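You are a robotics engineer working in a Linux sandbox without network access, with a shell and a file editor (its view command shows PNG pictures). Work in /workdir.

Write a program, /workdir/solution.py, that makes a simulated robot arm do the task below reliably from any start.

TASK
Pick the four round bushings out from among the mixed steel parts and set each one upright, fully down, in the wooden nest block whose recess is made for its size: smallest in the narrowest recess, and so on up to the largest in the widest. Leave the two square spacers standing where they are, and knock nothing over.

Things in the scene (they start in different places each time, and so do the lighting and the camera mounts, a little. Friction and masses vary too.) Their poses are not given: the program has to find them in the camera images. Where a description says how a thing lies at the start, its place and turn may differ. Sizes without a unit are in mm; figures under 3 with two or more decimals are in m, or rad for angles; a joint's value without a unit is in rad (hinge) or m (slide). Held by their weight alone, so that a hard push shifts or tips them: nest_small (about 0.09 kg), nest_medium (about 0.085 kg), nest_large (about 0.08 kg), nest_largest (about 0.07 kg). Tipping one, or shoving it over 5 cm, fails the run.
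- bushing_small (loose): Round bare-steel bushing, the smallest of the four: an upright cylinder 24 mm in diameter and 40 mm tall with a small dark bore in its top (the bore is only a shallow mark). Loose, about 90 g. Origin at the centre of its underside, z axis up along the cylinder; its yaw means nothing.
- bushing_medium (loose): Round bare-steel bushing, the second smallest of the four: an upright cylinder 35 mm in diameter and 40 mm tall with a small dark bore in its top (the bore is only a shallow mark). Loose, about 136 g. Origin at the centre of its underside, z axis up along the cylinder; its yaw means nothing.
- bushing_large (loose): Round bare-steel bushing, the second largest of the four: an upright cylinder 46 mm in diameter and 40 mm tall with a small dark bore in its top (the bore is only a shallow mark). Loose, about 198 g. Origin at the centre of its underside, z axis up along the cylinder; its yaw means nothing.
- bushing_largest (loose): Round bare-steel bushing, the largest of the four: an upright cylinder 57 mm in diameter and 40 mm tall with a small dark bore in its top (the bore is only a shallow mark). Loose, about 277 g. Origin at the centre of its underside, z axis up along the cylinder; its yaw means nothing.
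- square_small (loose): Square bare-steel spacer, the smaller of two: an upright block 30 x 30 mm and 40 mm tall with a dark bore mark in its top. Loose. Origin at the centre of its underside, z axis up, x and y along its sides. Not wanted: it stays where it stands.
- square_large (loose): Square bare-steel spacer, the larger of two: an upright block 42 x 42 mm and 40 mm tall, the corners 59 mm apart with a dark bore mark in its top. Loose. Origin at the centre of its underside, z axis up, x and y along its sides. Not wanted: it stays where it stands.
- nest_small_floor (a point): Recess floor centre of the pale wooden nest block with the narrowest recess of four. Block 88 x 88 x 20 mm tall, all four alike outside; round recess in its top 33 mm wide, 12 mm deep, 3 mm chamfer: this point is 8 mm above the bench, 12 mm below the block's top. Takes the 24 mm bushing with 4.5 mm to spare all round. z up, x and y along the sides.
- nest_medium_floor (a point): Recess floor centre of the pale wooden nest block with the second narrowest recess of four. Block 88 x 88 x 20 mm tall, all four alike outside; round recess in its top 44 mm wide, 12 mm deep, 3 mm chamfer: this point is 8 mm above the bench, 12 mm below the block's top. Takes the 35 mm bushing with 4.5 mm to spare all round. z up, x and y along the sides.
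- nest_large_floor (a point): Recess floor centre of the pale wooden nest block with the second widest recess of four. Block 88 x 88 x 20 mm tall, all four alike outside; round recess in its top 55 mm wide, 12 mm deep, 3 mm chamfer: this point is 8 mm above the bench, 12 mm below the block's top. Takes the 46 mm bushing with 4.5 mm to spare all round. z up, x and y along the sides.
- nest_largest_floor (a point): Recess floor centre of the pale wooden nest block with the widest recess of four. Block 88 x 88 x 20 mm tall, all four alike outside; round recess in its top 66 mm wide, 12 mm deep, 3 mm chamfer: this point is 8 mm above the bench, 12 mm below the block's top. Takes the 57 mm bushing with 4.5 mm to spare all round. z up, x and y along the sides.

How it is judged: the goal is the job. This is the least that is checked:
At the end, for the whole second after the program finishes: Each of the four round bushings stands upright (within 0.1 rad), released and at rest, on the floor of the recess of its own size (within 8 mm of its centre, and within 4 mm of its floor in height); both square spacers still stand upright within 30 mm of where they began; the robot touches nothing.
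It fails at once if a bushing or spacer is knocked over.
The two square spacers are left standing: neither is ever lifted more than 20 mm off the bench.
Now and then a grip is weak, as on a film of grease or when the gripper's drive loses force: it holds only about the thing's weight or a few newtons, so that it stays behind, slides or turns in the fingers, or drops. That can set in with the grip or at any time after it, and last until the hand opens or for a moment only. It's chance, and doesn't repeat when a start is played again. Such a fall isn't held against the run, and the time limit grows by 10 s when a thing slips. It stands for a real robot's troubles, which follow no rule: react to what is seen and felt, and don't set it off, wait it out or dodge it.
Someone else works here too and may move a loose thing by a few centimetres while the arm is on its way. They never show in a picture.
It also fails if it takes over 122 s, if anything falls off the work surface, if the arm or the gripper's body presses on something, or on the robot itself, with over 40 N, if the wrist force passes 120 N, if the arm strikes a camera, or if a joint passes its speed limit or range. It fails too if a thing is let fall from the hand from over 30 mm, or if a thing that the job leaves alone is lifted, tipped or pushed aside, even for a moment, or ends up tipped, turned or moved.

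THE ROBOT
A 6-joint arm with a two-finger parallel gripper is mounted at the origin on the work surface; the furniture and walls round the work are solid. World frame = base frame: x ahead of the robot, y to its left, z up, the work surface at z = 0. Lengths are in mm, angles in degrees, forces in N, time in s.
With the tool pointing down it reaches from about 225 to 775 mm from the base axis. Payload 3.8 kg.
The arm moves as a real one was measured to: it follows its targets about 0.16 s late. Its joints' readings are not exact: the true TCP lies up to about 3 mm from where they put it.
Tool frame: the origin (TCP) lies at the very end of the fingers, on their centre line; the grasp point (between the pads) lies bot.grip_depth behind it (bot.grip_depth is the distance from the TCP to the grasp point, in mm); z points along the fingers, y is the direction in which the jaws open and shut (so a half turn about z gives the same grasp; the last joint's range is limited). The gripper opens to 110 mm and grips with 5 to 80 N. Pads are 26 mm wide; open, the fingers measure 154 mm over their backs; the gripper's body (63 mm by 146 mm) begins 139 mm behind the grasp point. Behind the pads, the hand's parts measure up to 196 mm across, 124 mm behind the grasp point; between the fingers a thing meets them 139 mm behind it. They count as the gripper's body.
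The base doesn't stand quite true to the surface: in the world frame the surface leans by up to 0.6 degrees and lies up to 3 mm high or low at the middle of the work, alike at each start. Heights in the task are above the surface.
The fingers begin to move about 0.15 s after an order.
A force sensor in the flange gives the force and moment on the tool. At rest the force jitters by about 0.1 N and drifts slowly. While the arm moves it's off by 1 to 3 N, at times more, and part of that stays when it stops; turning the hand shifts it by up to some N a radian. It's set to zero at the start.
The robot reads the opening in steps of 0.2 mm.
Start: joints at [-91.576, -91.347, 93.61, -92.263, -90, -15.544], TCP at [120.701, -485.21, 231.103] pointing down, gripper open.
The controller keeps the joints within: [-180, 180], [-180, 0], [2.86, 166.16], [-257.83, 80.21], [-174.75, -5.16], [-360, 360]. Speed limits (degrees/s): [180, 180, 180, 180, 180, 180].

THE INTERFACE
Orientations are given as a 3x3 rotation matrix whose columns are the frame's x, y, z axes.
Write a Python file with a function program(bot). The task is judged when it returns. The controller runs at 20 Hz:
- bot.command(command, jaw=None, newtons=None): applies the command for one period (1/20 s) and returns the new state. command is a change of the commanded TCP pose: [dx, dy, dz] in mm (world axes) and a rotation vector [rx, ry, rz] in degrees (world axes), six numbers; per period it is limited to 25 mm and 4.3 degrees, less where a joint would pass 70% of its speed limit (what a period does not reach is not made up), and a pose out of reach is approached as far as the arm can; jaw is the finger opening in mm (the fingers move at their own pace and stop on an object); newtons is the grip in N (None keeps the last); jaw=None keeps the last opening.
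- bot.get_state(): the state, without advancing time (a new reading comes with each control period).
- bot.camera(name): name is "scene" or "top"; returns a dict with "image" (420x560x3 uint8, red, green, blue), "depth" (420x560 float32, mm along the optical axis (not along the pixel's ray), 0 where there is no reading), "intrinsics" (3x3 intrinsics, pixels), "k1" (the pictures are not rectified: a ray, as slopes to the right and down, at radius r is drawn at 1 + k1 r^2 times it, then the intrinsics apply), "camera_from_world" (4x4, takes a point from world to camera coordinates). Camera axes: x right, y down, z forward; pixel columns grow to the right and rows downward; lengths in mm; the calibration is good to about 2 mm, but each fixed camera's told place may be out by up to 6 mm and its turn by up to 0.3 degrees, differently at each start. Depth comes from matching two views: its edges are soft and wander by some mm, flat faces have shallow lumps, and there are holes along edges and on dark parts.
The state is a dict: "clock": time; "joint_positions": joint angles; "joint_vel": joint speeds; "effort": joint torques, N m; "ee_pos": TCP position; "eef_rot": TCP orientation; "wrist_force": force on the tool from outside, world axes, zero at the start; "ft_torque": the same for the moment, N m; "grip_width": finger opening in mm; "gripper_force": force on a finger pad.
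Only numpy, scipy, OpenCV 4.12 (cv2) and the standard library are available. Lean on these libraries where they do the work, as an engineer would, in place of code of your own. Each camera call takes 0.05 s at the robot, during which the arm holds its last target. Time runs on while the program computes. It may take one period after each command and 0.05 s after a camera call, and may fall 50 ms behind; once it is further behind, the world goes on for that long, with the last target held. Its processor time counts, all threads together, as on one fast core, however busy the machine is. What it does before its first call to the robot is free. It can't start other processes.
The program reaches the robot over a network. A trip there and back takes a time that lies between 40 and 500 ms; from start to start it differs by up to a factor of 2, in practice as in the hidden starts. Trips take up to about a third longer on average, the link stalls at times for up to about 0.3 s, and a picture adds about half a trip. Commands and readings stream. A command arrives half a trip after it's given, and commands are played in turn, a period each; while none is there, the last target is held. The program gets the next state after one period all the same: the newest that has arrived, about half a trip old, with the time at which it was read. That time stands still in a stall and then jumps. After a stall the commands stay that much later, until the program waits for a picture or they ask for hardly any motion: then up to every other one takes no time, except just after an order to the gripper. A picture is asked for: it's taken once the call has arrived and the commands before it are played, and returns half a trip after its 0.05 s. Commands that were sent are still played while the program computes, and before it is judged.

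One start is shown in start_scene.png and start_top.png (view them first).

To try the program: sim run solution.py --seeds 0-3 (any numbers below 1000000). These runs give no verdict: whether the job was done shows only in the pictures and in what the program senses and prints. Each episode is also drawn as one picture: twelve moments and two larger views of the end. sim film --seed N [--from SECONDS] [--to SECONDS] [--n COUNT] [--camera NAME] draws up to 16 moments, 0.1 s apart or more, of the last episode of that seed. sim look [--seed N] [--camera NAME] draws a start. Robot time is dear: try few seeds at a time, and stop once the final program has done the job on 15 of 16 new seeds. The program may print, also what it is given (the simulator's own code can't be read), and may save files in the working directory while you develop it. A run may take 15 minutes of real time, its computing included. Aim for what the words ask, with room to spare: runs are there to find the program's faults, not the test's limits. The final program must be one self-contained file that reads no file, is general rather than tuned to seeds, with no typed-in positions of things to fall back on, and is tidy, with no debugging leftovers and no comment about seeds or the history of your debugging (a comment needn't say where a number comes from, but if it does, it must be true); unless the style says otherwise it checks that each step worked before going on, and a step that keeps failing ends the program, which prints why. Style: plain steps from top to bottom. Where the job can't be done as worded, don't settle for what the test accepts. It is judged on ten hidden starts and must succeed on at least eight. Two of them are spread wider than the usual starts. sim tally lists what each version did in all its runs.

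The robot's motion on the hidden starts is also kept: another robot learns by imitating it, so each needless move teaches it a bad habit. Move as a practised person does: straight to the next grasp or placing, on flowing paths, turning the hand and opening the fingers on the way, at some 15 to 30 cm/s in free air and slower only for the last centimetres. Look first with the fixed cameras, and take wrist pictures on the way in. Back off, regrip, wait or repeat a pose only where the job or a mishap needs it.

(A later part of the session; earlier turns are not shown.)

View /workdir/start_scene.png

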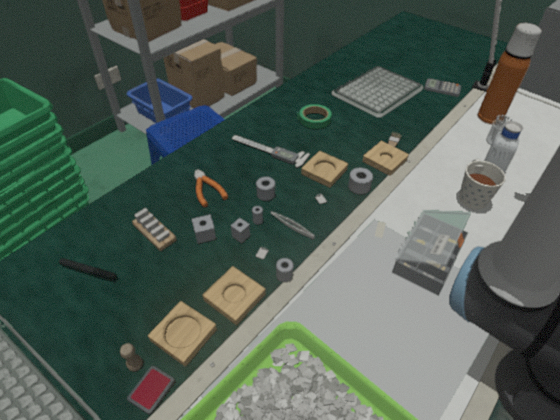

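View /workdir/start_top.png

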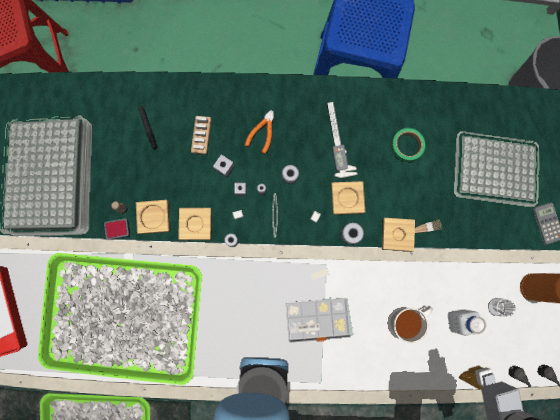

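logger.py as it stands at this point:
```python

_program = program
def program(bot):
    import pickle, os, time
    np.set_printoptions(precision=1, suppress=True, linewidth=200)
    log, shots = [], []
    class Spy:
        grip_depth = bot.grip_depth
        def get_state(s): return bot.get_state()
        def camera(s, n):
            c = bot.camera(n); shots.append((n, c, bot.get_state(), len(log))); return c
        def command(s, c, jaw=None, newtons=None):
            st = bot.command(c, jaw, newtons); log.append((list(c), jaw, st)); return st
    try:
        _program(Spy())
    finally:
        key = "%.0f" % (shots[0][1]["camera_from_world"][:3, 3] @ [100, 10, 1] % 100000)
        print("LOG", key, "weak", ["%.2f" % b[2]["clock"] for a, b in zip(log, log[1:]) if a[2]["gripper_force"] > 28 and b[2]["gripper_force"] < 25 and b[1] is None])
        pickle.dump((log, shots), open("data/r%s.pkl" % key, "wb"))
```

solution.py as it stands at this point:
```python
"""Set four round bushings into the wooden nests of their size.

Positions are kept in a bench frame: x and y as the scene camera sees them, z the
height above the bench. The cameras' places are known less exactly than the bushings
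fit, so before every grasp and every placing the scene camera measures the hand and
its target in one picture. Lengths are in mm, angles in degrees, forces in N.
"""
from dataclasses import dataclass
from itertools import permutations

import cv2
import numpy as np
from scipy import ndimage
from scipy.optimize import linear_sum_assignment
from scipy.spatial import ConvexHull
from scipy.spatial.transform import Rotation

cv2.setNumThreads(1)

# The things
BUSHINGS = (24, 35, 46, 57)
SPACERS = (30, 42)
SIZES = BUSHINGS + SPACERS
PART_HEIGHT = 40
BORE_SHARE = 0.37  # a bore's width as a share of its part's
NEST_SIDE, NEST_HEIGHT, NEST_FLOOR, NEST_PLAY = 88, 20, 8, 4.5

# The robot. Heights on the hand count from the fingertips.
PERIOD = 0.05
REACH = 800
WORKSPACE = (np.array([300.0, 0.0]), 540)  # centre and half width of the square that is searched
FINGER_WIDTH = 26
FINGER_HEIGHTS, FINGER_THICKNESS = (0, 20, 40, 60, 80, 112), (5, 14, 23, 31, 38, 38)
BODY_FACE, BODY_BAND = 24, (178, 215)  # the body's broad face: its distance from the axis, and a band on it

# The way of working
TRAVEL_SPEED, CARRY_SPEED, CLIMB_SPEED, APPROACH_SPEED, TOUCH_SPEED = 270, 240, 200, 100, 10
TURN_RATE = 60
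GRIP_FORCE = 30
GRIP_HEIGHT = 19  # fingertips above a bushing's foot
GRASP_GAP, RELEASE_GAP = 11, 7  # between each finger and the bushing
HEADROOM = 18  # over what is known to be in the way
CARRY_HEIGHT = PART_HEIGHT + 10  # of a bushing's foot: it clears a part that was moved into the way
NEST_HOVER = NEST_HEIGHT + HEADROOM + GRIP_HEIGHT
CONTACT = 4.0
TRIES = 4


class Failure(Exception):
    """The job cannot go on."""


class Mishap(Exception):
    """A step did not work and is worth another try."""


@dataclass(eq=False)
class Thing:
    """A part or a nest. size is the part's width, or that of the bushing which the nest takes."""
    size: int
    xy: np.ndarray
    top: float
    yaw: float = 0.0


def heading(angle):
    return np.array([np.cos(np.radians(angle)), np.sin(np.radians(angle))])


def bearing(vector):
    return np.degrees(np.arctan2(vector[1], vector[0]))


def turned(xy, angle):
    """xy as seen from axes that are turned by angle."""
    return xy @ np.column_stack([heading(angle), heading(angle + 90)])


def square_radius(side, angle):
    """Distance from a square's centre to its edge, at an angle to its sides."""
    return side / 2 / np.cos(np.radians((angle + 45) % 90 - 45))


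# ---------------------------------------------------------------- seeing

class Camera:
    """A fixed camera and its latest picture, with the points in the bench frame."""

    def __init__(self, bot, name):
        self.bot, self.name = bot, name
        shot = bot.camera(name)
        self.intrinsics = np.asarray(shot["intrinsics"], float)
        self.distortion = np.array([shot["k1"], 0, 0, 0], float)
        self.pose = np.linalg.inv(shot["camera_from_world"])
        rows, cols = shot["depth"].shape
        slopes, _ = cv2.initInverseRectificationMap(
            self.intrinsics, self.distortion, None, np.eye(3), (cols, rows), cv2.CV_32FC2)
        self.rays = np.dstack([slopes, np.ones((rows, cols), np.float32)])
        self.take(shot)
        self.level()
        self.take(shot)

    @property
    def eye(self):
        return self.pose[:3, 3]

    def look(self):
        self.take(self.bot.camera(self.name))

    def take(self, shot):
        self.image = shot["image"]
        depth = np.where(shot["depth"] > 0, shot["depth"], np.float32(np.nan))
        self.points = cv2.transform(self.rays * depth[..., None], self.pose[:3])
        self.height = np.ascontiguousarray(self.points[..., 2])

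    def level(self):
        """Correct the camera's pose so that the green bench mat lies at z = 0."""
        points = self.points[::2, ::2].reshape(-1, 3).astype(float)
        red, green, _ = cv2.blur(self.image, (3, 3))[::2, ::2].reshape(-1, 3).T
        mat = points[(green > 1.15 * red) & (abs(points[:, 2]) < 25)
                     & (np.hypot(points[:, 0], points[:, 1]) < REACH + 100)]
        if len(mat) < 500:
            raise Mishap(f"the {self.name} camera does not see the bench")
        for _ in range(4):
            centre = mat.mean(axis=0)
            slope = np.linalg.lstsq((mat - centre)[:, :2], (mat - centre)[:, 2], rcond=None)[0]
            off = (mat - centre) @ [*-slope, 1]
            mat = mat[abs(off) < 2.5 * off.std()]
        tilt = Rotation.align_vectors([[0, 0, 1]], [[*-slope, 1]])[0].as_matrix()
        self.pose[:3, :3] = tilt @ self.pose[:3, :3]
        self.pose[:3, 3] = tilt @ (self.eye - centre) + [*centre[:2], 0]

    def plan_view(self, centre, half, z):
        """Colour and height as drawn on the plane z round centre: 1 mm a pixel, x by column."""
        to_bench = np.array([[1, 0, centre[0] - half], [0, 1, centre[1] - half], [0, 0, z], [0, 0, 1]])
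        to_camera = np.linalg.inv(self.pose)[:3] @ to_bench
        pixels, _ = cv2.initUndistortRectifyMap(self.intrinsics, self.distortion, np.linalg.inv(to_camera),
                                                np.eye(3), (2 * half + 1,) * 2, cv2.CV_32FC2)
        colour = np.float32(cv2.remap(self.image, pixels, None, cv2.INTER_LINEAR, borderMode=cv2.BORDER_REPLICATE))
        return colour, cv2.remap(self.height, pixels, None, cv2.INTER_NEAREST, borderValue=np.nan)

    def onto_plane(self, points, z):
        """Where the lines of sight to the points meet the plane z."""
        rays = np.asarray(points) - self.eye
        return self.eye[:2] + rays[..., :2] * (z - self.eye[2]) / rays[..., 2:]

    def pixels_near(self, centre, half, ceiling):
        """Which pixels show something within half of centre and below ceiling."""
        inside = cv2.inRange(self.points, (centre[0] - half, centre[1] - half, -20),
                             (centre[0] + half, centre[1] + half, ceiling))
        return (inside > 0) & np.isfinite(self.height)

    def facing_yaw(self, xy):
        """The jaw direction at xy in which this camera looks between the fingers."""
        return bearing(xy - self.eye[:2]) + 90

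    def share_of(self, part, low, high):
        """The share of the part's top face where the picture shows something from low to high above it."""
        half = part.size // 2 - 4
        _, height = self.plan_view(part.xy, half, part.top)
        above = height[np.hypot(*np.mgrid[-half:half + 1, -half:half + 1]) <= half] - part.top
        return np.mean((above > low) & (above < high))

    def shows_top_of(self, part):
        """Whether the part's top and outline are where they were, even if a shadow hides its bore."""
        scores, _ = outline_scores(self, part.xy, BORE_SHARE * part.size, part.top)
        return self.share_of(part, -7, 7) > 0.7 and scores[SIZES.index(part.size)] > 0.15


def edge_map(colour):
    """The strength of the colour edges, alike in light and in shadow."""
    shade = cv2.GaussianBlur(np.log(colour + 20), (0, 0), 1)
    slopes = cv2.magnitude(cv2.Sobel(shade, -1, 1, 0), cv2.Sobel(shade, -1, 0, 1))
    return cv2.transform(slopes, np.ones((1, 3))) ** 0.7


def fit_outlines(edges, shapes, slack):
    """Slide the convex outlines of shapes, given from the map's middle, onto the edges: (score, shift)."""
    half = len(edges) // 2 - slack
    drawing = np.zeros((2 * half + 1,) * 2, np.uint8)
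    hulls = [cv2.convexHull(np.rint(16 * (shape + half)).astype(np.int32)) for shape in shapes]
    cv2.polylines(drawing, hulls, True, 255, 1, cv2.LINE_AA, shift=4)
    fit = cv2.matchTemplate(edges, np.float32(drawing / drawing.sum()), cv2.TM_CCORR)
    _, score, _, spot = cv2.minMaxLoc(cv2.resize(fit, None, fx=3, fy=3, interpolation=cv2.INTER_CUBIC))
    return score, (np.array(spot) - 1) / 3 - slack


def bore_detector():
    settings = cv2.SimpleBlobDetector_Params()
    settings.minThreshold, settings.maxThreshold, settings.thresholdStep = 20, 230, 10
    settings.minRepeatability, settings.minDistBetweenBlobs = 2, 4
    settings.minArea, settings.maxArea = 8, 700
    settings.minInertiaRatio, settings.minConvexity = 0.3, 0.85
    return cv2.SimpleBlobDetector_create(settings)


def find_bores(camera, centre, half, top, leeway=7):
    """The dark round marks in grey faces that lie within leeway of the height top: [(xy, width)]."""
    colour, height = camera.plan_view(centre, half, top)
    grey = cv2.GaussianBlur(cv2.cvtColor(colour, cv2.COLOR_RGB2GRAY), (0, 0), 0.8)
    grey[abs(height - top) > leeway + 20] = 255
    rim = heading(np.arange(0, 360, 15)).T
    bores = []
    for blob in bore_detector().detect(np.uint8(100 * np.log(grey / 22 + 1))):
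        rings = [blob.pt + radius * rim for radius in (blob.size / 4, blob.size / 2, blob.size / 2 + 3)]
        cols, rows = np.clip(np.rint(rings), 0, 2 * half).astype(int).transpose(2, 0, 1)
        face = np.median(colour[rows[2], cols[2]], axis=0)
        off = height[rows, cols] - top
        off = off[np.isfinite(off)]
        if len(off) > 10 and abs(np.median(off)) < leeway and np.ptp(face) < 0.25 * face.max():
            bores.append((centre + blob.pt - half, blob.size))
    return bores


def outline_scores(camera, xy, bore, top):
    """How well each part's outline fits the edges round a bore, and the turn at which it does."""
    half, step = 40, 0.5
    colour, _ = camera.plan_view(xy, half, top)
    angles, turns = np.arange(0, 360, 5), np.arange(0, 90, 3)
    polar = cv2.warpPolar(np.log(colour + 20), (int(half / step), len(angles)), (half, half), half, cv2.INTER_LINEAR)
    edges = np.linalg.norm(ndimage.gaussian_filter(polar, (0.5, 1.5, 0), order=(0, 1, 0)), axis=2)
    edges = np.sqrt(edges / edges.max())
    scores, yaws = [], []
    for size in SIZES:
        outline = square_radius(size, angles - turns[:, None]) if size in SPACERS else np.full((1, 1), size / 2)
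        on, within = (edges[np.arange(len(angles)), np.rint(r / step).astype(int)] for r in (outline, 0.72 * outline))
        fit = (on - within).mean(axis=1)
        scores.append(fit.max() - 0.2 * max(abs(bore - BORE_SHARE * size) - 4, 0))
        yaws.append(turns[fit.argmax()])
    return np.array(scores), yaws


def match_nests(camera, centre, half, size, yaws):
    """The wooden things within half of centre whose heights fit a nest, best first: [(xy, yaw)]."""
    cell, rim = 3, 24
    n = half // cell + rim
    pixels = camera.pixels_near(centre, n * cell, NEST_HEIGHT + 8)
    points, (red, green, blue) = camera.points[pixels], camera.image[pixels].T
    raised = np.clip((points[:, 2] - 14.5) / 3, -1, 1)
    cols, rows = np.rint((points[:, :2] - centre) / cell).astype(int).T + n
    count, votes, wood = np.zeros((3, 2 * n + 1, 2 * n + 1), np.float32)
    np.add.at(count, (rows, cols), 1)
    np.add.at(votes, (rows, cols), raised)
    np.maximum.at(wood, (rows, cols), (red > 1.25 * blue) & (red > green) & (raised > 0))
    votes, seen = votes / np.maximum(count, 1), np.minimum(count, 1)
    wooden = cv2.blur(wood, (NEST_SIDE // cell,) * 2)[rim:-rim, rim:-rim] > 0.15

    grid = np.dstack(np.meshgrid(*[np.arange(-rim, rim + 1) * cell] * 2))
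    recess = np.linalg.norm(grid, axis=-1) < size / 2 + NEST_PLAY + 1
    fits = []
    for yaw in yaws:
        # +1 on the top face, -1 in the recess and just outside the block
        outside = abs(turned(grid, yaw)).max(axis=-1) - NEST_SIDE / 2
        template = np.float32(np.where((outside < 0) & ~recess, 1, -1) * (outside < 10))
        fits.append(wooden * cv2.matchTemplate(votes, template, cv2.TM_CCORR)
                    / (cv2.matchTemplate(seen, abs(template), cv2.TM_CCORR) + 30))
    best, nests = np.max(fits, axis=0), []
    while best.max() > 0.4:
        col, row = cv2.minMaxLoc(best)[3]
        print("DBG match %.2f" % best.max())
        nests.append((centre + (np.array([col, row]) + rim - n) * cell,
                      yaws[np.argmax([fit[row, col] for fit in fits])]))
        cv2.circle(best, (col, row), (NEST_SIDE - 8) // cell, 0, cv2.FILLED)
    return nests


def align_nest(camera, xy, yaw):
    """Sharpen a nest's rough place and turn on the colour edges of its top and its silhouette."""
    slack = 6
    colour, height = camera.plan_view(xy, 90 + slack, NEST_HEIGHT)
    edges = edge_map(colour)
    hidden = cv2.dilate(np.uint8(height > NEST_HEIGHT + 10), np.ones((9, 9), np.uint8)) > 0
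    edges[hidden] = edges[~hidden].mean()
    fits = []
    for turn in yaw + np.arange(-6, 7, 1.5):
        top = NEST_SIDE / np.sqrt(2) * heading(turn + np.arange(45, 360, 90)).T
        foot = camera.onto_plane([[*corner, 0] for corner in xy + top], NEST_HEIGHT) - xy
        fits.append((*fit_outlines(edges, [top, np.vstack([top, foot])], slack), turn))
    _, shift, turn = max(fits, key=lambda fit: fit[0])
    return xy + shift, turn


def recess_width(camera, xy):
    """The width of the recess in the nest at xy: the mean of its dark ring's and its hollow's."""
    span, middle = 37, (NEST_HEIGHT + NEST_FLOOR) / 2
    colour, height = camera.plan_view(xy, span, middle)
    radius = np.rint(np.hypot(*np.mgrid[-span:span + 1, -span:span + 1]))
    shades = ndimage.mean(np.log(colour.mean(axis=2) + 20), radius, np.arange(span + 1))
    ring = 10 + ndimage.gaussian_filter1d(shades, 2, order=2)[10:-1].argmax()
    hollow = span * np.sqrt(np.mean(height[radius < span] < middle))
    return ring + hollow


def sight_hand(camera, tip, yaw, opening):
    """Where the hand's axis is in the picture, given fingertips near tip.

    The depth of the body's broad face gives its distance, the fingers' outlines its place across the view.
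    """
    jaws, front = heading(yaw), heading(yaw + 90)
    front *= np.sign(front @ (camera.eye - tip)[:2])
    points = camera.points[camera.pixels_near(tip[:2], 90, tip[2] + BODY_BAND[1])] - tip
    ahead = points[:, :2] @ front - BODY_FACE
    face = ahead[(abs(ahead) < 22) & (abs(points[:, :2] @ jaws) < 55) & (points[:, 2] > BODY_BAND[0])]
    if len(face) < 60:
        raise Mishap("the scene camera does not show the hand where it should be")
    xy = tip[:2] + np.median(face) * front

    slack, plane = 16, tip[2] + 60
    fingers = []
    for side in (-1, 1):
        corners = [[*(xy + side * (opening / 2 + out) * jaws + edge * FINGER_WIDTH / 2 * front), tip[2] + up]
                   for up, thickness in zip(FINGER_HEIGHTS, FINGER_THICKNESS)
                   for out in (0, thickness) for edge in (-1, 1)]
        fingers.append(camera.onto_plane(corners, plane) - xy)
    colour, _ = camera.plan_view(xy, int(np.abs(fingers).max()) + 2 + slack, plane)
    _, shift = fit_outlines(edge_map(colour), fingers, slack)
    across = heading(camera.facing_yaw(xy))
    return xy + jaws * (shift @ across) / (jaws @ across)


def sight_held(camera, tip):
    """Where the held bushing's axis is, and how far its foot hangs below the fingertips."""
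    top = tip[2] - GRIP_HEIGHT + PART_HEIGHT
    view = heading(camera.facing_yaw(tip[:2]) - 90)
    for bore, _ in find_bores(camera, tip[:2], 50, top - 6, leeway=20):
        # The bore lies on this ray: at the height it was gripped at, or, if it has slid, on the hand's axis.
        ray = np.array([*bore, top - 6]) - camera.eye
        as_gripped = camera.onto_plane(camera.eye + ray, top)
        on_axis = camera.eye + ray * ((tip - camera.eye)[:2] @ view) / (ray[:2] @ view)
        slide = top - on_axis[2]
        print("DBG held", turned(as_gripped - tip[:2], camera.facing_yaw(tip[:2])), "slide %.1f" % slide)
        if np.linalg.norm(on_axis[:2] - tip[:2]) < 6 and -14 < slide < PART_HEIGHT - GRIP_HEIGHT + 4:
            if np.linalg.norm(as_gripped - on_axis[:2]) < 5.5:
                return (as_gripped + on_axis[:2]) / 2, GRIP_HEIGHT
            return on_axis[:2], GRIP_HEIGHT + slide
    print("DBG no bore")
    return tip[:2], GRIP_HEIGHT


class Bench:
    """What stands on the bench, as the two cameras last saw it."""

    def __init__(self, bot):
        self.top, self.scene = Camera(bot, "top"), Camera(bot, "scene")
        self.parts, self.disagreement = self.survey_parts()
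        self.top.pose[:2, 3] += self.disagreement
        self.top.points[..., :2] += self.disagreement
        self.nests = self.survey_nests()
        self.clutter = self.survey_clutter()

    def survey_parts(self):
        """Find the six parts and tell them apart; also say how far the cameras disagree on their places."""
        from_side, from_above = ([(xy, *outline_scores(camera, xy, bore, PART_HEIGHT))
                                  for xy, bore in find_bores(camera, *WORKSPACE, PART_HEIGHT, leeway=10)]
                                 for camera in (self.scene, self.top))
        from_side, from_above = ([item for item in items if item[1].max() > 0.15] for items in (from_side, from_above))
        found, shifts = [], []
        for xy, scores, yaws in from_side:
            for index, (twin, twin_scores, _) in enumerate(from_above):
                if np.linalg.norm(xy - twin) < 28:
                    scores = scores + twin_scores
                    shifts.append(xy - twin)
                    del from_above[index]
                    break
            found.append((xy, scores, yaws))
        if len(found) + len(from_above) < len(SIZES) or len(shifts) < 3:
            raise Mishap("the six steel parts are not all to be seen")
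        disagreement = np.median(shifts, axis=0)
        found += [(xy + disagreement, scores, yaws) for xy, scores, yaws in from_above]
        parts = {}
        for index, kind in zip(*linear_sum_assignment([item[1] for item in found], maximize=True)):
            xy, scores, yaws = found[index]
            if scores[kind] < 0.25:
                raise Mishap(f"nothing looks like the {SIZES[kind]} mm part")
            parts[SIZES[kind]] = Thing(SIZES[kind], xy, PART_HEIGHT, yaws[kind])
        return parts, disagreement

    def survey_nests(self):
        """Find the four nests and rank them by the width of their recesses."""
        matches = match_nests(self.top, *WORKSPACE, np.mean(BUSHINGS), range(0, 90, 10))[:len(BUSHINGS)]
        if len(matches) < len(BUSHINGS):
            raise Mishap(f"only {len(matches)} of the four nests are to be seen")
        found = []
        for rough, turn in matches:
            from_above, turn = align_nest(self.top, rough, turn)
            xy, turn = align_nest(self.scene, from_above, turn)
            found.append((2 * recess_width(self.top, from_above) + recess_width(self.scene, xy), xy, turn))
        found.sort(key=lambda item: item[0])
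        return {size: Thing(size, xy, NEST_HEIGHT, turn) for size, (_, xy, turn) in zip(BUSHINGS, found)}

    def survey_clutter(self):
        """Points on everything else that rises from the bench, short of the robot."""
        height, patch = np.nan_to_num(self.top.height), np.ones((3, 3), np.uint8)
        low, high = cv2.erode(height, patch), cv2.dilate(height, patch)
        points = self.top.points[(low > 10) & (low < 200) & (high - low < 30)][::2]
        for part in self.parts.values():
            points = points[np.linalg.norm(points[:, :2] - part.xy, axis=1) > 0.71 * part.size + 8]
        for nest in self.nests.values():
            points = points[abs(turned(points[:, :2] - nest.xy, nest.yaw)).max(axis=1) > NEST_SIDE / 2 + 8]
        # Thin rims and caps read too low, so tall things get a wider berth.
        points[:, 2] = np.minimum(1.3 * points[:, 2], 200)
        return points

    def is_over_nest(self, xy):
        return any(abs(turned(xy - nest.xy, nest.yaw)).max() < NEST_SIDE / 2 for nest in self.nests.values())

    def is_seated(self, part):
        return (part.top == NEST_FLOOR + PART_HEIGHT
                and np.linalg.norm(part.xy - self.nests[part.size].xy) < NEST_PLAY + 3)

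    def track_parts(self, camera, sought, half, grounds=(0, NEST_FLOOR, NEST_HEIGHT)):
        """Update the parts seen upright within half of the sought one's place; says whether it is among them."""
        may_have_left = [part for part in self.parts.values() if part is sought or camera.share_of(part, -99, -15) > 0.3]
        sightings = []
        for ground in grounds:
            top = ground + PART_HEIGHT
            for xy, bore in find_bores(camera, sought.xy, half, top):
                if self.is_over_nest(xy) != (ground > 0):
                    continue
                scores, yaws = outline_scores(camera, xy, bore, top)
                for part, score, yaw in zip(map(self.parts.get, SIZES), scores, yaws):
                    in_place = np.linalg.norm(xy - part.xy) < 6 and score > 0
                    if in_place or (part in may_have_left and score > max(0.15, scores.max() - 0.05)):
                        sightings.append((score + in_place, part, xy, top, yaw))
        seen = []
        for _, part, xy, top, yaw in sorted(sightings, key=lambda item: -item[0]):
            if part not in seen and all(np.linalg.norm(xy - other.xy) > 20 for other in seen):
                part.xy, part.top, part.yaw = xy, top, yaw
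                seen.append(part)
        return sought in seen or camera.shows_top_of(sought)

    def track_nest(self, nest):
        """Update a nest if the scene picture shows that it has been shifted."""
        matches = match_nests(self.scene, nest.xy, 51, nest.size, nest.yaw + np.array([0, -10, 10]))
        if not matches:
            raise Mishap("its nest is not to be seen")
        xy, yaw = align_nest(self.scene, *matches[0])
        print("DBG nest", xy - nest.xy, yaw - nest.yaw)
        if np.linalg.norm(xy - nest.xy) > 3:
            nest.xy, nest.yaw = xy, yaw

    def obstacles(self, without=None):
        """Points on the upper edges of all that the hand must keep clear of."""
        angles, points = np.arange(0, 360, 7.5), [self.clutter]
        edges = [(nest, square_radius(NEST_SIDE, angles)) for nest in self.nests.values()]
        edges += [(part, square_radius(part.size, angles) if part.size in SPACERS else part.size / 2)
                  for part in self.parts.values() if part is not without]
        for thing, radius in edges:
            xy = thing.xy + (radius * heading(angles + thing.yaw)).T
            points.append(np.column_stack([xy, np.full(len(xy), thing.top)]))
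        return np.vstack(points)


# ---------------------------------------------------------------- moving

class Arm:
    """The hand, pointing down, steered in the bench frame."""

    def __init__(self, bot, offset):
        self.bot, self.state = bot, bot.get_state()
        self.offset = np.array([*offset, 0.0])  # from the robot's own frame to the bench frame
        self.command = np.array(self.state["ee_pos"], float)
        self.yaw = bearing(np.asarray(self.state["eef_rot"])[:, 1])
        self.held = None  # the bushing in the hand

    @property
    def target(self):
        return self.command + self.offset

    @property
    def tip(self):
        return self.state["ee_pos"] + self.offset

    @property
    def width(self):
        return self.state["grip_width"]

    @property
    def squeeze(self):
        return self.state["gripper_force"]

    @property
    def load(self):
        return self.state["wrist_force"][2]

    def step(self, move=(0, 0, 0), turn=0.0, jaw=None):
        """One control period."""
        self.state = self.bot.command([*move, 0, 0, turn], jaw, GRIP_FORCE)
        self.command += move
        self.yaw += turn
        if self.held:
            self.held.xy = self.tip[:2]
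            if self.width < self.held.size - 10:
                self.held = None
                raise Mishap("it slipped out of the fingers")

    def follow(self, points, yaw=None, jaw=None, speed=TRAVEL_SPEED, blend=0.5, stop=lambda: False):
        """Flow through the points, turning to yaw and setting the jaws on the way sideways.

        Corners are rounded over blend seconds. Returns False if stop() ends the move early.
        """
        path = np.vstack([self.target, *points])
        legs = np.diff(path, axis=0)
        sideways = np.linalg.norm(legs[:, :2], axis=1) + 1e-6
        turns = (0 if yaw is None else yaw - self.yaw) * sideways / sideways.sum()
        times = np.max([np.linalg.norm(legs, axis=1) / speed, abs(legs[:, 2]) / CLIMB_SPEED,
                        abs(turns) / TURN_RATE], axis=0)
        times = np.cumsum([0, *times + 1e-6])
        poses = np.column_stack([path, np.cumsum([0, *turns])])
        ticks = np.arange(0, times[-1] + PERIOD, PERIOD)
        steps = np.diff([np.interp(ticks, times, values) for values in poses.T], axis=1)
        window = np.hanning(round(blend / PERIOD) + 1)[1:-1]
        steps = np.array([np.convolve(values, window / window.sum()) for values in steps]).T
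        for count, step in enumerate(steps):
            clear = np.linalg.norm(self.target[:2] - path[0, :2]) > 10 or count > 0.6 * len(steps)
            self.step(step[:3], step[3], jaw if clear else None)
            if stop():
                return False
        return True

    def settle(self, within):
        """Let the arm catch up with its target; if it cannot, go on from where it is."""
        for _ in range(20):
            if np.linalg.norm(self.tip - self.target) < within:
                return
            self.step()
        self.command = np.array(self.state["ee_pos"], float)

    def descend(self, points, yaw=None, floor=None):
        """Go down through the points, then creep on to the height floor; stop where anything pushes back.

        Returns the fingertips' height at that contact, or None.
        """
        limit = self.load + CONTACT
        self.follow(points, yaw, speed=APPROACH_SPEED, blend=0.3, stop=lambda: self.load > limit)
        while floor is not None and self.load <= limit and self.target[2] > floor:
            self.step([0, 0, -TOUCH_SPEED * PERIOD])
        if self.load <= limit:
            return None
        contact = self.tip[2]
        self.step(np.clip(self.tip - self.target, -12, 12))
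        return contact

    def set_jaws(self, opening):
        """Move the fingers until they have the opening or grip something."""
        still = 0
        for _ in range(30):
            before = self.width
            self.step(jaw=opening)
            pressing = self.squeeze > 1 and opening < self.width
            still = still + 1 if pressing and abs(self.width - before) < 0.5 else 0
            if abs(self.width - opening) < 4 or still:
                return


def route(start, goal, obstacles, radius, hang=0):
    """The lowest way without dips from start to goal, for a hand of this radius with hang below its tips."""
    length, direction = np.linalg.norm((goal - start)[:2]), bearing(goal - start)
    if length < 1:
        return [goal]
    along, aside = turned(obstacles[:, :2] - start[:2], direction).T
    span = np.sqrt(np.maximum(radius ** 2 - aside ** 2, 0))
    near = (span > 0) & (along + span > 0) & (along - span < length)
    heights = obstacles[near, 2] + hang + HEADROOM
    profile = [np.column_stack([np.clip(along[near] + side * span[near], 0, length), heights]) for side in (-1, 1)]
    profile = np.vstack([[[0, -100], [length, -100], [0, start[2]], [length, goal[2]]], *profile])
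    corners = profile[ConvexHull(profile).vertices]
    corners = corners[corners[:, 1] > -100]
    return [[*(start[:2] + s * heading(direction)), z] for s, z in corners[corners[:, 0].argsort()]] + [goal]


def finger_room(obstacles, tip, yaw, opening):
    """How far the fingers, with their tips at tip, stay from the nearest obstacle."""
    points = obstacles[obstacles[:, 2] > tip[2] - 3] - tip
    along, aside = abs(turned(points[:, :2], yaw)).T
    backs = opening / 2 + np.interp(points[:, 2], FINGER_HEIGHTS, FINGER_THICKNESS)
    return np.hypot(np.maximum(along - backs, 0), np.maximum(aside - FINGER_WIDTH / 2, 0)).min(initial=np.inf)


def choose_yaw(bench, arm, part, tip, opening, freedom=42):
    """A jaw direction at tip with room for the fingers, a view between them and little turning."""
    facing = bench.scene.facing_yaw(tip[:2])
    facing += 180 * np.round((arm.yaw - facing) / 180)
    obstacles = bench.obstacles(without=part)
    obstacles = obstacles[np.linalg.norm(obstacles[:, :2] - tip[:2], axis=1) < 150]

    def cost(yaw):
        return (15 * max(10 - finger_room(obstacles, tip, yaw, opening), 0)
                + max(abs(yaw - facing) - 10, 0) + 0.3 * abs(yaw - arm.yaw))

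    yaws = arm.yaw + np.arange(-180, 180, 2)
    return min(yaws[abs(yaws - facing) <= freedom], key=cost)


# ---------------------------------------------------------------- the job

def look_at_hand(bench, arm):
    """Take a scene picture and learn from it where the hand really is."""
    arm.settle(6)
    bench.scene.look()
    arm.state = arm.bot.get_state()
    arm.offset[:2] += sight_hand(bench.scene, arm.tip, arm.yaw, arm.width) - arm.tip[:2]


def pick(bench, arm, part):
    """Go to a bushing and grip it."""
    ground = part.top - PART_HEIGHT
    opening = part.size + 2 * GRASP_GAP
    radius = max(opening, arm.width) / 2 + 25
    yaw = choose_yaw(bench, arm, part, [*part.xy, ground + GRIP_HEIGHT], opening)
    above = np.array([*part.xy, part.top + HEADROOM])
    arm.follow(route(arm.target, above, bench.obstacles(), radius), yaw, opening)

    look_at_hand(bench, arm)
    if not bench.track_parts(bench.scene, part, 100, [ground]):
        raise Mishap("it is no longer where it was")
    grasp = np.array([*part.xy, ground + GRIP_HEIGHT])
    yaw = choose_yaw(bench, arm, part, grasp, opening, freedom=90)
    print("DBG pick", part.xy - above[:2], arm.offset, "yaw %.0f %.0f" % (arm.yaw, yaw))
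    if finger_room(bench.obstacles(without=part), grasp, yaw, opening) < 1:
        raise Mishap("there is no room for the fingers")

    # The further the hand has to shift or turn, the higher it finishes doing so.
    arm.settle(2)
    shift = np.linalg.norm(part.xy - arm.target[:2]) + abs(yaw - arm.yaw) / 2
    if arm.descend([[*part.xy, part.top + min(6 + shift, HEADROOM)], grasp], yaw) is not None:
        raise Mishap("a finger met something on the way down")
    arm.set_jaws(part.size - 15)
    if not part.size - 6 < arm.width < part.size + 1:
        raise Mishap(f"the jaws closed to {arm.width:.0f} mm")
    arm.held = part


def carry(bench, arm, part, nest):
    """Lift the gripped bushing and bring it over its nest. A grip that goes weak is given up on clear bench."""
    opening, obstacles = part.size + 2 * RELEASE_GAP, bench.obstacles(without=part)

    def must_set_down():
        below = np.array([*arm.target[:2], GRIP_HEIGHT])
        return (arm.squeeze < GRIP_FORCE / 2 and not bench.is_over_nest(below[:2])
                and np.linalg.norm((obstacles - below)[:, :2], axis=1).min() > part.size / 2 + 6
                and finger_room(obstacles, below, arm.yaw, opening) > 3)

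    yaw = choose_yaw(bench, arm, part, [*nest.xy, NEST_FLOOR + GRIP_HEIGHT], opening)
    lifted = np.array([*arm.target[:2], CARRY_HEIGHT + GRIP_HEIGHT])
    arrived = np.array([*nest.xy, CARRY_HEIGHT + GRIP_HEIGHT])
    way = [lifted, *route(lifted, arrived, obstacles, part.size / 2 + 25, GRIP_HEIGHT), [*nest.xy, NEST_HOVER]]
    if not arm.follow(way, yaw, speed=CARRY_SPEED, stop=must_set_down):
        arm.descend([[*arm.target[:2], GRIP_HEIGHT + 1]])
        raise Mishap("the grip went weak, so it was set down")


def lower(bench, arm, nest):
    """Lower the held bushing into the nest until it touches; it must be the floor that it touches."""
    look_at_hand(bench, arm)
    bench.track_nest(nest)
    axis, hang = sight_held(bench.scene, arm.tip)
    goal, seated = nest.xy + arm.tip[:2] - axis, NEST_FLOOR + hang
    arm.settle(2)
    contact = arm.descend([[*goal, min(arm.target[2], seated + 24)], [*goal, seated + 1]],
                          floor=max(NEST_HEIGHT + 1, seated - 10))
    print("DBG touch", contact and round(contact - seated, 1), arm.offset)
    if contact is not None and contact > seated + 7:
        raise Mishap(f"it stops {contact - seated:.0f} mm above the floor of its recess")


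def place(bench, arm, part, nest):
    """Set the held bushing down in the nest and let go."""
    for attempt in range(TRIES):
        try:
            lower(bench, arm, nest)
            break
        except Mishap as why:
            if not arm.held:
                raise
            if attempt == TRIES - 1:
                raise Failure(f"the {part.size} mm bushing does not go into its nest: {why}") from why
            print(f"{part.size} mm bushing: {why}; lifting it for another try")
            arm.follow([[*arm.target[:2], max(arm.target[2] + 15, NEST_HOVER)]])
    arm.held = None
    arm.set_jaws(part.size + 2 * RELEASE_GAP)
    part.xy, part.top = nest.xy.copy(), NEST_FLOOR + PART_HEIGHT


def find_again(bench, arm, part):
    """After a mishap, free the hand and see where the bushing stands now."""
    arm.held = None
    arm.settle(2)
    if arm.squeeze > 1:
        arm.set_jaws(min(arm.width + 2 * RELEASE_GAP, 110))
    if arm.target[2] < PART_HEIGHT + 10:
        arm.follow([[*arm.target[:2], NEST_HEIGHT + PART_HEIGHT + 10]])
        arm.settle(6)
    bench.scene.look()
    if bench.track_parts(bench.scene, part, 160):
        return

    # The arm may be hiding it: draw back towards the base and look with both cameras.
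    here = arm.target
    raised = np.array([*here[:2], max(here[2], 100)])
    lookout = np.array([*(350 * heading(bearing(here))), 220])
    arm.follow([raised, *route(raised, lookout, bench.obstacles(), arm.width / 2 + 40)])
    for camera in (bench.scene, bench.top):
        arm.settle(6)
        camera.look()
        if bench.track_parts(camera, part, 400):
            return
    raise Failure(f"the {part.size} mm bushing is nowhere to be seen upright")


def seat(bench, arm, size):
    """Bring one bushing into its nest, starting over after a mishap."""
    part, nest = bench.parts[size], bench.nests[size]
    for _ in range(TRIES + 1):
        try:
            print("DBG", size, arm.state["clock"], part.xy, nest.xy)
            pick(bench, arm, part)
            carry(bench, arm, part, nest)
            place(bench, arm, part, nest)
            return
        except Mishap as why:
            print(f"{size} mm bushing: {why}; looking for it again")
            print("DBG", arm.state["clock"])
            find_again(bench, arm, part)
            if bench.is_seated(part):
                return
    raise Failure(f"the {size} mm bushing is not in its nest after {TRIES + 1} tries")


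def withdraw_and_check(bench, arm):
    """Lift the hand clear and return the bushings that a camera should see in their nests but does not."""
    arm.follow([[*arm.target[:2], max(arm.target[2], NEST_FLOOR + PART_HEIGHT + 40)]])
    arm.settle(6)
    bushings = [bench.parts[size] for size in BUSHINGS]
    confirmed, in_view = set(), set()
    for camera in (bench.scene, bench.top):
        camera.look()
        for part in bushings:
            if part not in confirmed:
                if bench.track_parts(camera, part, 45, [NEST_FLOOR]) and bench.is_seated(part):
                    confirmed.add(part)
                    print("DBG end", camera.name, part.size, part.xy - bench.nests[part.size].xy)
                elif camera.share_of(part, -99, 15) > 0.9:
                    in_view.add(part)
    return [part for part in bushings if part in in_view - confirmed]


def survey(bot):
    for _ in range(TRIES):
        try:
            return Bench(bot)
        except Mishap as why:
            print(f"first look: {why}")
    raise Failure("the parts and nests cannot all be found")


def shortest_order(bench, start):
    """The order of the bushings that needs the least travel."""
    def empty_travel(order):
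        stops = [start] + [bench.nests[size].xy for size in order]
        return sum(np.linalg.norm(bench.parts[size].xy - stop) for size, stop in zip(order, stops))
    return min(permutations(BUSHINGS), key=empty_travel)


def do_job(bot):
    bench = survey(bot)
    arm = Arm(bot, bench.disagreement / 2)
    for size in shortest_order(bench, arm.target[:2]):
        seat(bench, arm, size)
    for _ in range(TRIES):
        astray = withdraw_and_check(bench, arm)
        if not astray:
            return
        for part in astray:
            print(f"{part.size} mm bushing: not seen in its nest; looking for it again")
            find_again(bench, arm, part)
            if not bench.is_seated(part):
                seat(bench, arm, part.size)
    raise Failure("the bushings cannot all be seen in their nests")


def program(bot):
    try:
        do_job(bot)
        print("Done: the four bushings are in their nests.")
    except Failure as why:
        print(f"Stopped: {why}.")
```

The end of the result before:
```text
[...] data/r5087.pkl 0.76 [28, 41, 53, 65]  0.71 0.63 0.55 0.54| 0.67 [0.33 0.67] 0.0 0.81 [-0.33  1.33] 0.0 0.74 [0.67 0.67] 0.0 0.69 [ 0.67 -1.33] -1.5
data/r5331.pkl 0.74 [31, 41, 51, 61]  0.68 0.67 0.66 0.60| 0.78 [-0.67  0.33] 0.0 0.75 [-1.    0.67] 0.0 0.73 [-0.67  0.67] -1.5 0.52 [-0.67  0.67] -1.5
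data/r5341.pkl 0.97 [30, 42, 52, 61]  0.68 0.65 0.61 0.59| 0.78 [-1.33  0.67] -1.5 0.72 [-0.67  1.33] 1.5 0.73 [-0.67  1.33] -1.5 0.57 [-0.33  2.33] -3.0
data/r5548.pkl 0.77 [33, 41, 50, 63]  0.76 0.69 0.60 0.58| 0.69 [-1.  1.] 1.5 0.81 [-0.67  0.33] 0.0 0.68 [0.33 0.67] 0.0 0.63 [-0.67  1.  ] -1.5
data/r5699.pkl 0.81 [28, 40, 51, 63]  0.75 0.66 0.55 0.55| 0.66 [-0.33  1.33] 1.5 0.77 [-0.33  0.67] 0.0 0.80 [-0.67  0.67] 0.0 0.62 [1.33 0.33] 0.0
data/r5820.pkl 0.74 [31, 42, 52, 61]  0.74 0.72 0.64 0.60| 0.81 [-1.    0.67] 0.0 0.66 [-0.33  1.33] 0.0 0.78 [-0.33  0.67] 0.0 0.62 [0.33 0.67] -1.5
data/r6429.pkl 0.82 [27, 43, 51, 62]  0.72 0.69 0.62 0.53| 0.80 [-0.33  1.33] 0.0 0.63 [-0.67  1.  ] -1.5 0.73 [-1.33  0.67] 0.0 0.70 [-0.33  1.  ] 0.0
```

```bash
cd /workdir; sed -i 's/np.array(\[300.0, 0.0\]), 540)/np.array([320.0, 0.0]), 540)/; s/best.max() > 0.4:/best.max() > 0.35:/; /DBG match/d' solution.py
python3 - <<'E'
s=open('logger.py').read()
s=s.replace("            st = bot.command(c, jaw, newtons);",'''            if jaw is not None: I["jaw"] = jaw
            g = bot.get_state()["gripper_force"]
            if jaw is not None and jaw > bot.get_state()["grip_width"]: I["n"] = 0; I["weak"] = False
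            if g > 25 or I["n"]:
                I["n"] += 1
                if I["n"] == 1: I["k"] += 1
            kind, when = PLAN.get(I["k"], (None, 0))
            j2 = jaw
            if kind == "weak" and I["n"] >= when: newtons = 6
            if kind == "drop" and when <= I["n"] < when + 4: j2 = I["jaw"] + 19; print("INJECT", bot.get_state()["clock"]) if I["n"] == when else None
            if kind == "drop" and I["n"] == when + 4: j2 = I["jaw"]
            st = bot.command(c, j2, newtons);''').replace("    log, shots = [], []",'    log, shots = [], []; I = dict(n=0, k=0, jaw=0)\n    PLAN = {1: ("weak", 3), 3: ("weak", 14), 5: ("drop", 10)}')
open('inject.py','w').write(s)
E
cat solution.py inject.py > dev.py; sim run dev.py --seeds 11-13 | grep -v -E "DBG (nest|end)"
```

```text
seed 11: ran (34.21 s, 0.28 s of it while the program computed)
  peaks (forces smoothed over 0.04 s; joint_speed as a share of its limit): {'wrist_N': 19.92, 'joint_speed': 0.25}
  printed:
    DBG 24 0.5167 [583.1 -81.3] [ 628. -275.]
    DBG pick [-1.4 -0.6] [-6.4  1.7  0. ] yaw 24 24
    24 mm bushing: the grip went weak, so it was set down; looking for it again
    DBG 4.9583
    DBG 24 6.0083 [583.9 -81.2] [ 628. -275.]
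    DBG pick [ 0.1 -0.9] [-9.4  1.1  0. ] yaw 24 24
    INJECT 8.1917
    24 mm bushing: it slipped out of the fingers; looking for it again
    DBG 8.6917
    DBG 24 8.9417 [593.1 -94.4] [ 628. -275.]
    DBG pick [ 0.9 -2.6] [-4.9  1.8  0. ] yaw 24 24
    DBG held [0.4 0.1] slide 0.1
    DBG touch 0.3 [-3.6  3.3  0. ]
    DBG 57 13.7667 [636.5  17.8] [ 509.7 -293.3]
    DBG pick [ 0.2 -1. ] [-6.6  2.4  0. ] yaw 32 32
    DBG held [0.6 0.8] slide 0.6
    DBG touch 1.0 [-3.7  3.9  0. ]
    DBG 35 20.1333 [ 499.6 -198.3] [637.  234.3]
    DBG pick [ 0.1 -0.2] [-4.6  1.4  0. ] yaw 32 32
    DBG held [ 0.5 -2.3] slide -2.9
    DBG touch -0.9 [-8.   1.1  0. ]
    DBG 46 26.35 [483.3 129.5] [520.3 303.7]
    DBG pick [-0.6 -0. ] [-4.5  3.4  0. ] yaw 48 48
    DBG held [-0.1 -1.1] slide -1.9
    DBG touch -0.3 [-7.4  0.6  0. ]
    Done: the four bushings are in their nests.
    LOG 4359 weak ['4.71', '8.44']
seed 12: ran (12.94 s, 0.41 s of it while the program computed)
  peaks (forces smoothed over 0.04 s; joint_speed as a share of its limit): {'wrist_N': 5.69, 'joint_speed': 0.21}
  printed:
    DBG 24 0.525 [489.4 -89.8] [ 515.  -366.3]
    DBG pick [-0.2  0.9] [-1.  -0.1  0. ] yaw 16 16
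    24 mm bushing: the grip went weak, so it was set down; looking for it again
    DBG 4.7417
    DBG 24 5.8417 [490.8 -88.8] [ 515.  -366.3]
    DBG pick [-0.1  0.1] [0.8 1.3 0. ] yaw 16 16
    INJECT 8.0667
    24 mm bushing: it slipped out of the fingers; looking for it again
    DBG 8.6167
    Stopped: the 24 mm bushing is nowhere to be seen upright.
    LOG 2631 weak ['4.49', '8.32']
seed 13: ran (13.42 s, 0.47 s of it while the program computed)
  peaks (forces smoothed over 0.04 s; joint_speed as a share of its limit): {'wrist_N': 5.02, 'joint_speed': 0.21}; upsets: ['bushing_small was moved 32 mm at 2.5 s']
  printed:
    DBG 24 0.5417 [529.5  15.2] [526.3 237. ]
    DBG pick [ 26.7 -15.8] [-5.2  2.6  0. ] yaw 24 26
    24 mm bushing: the grip went weak, so it was set down; looking for it again
    DBG 5.4667
    DBG 24 6.5667 [558.7  -0.6] [526.3 237. ]
    DBG pick [-0.3 -0.2] [-10.9   0.5   0. ] yaw 26 26
    INJECT 8.8583
    24 mm bushing: it slipped out of the fingers; looking for it again
    DBG 9.4083
    Stopped: the 24 mm bushing is nowhere to be seen upright.
    LOG 6445 weak ['5.22', '9.10']
seed 11 drawn, picture: /workdir/pics/film_28_11.png
seed 12 drawn, picture: /workdir/pics/film_28_12.png
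seed 13 drawn, picture: /workdir/pics/film_28_13.png
3 run
```

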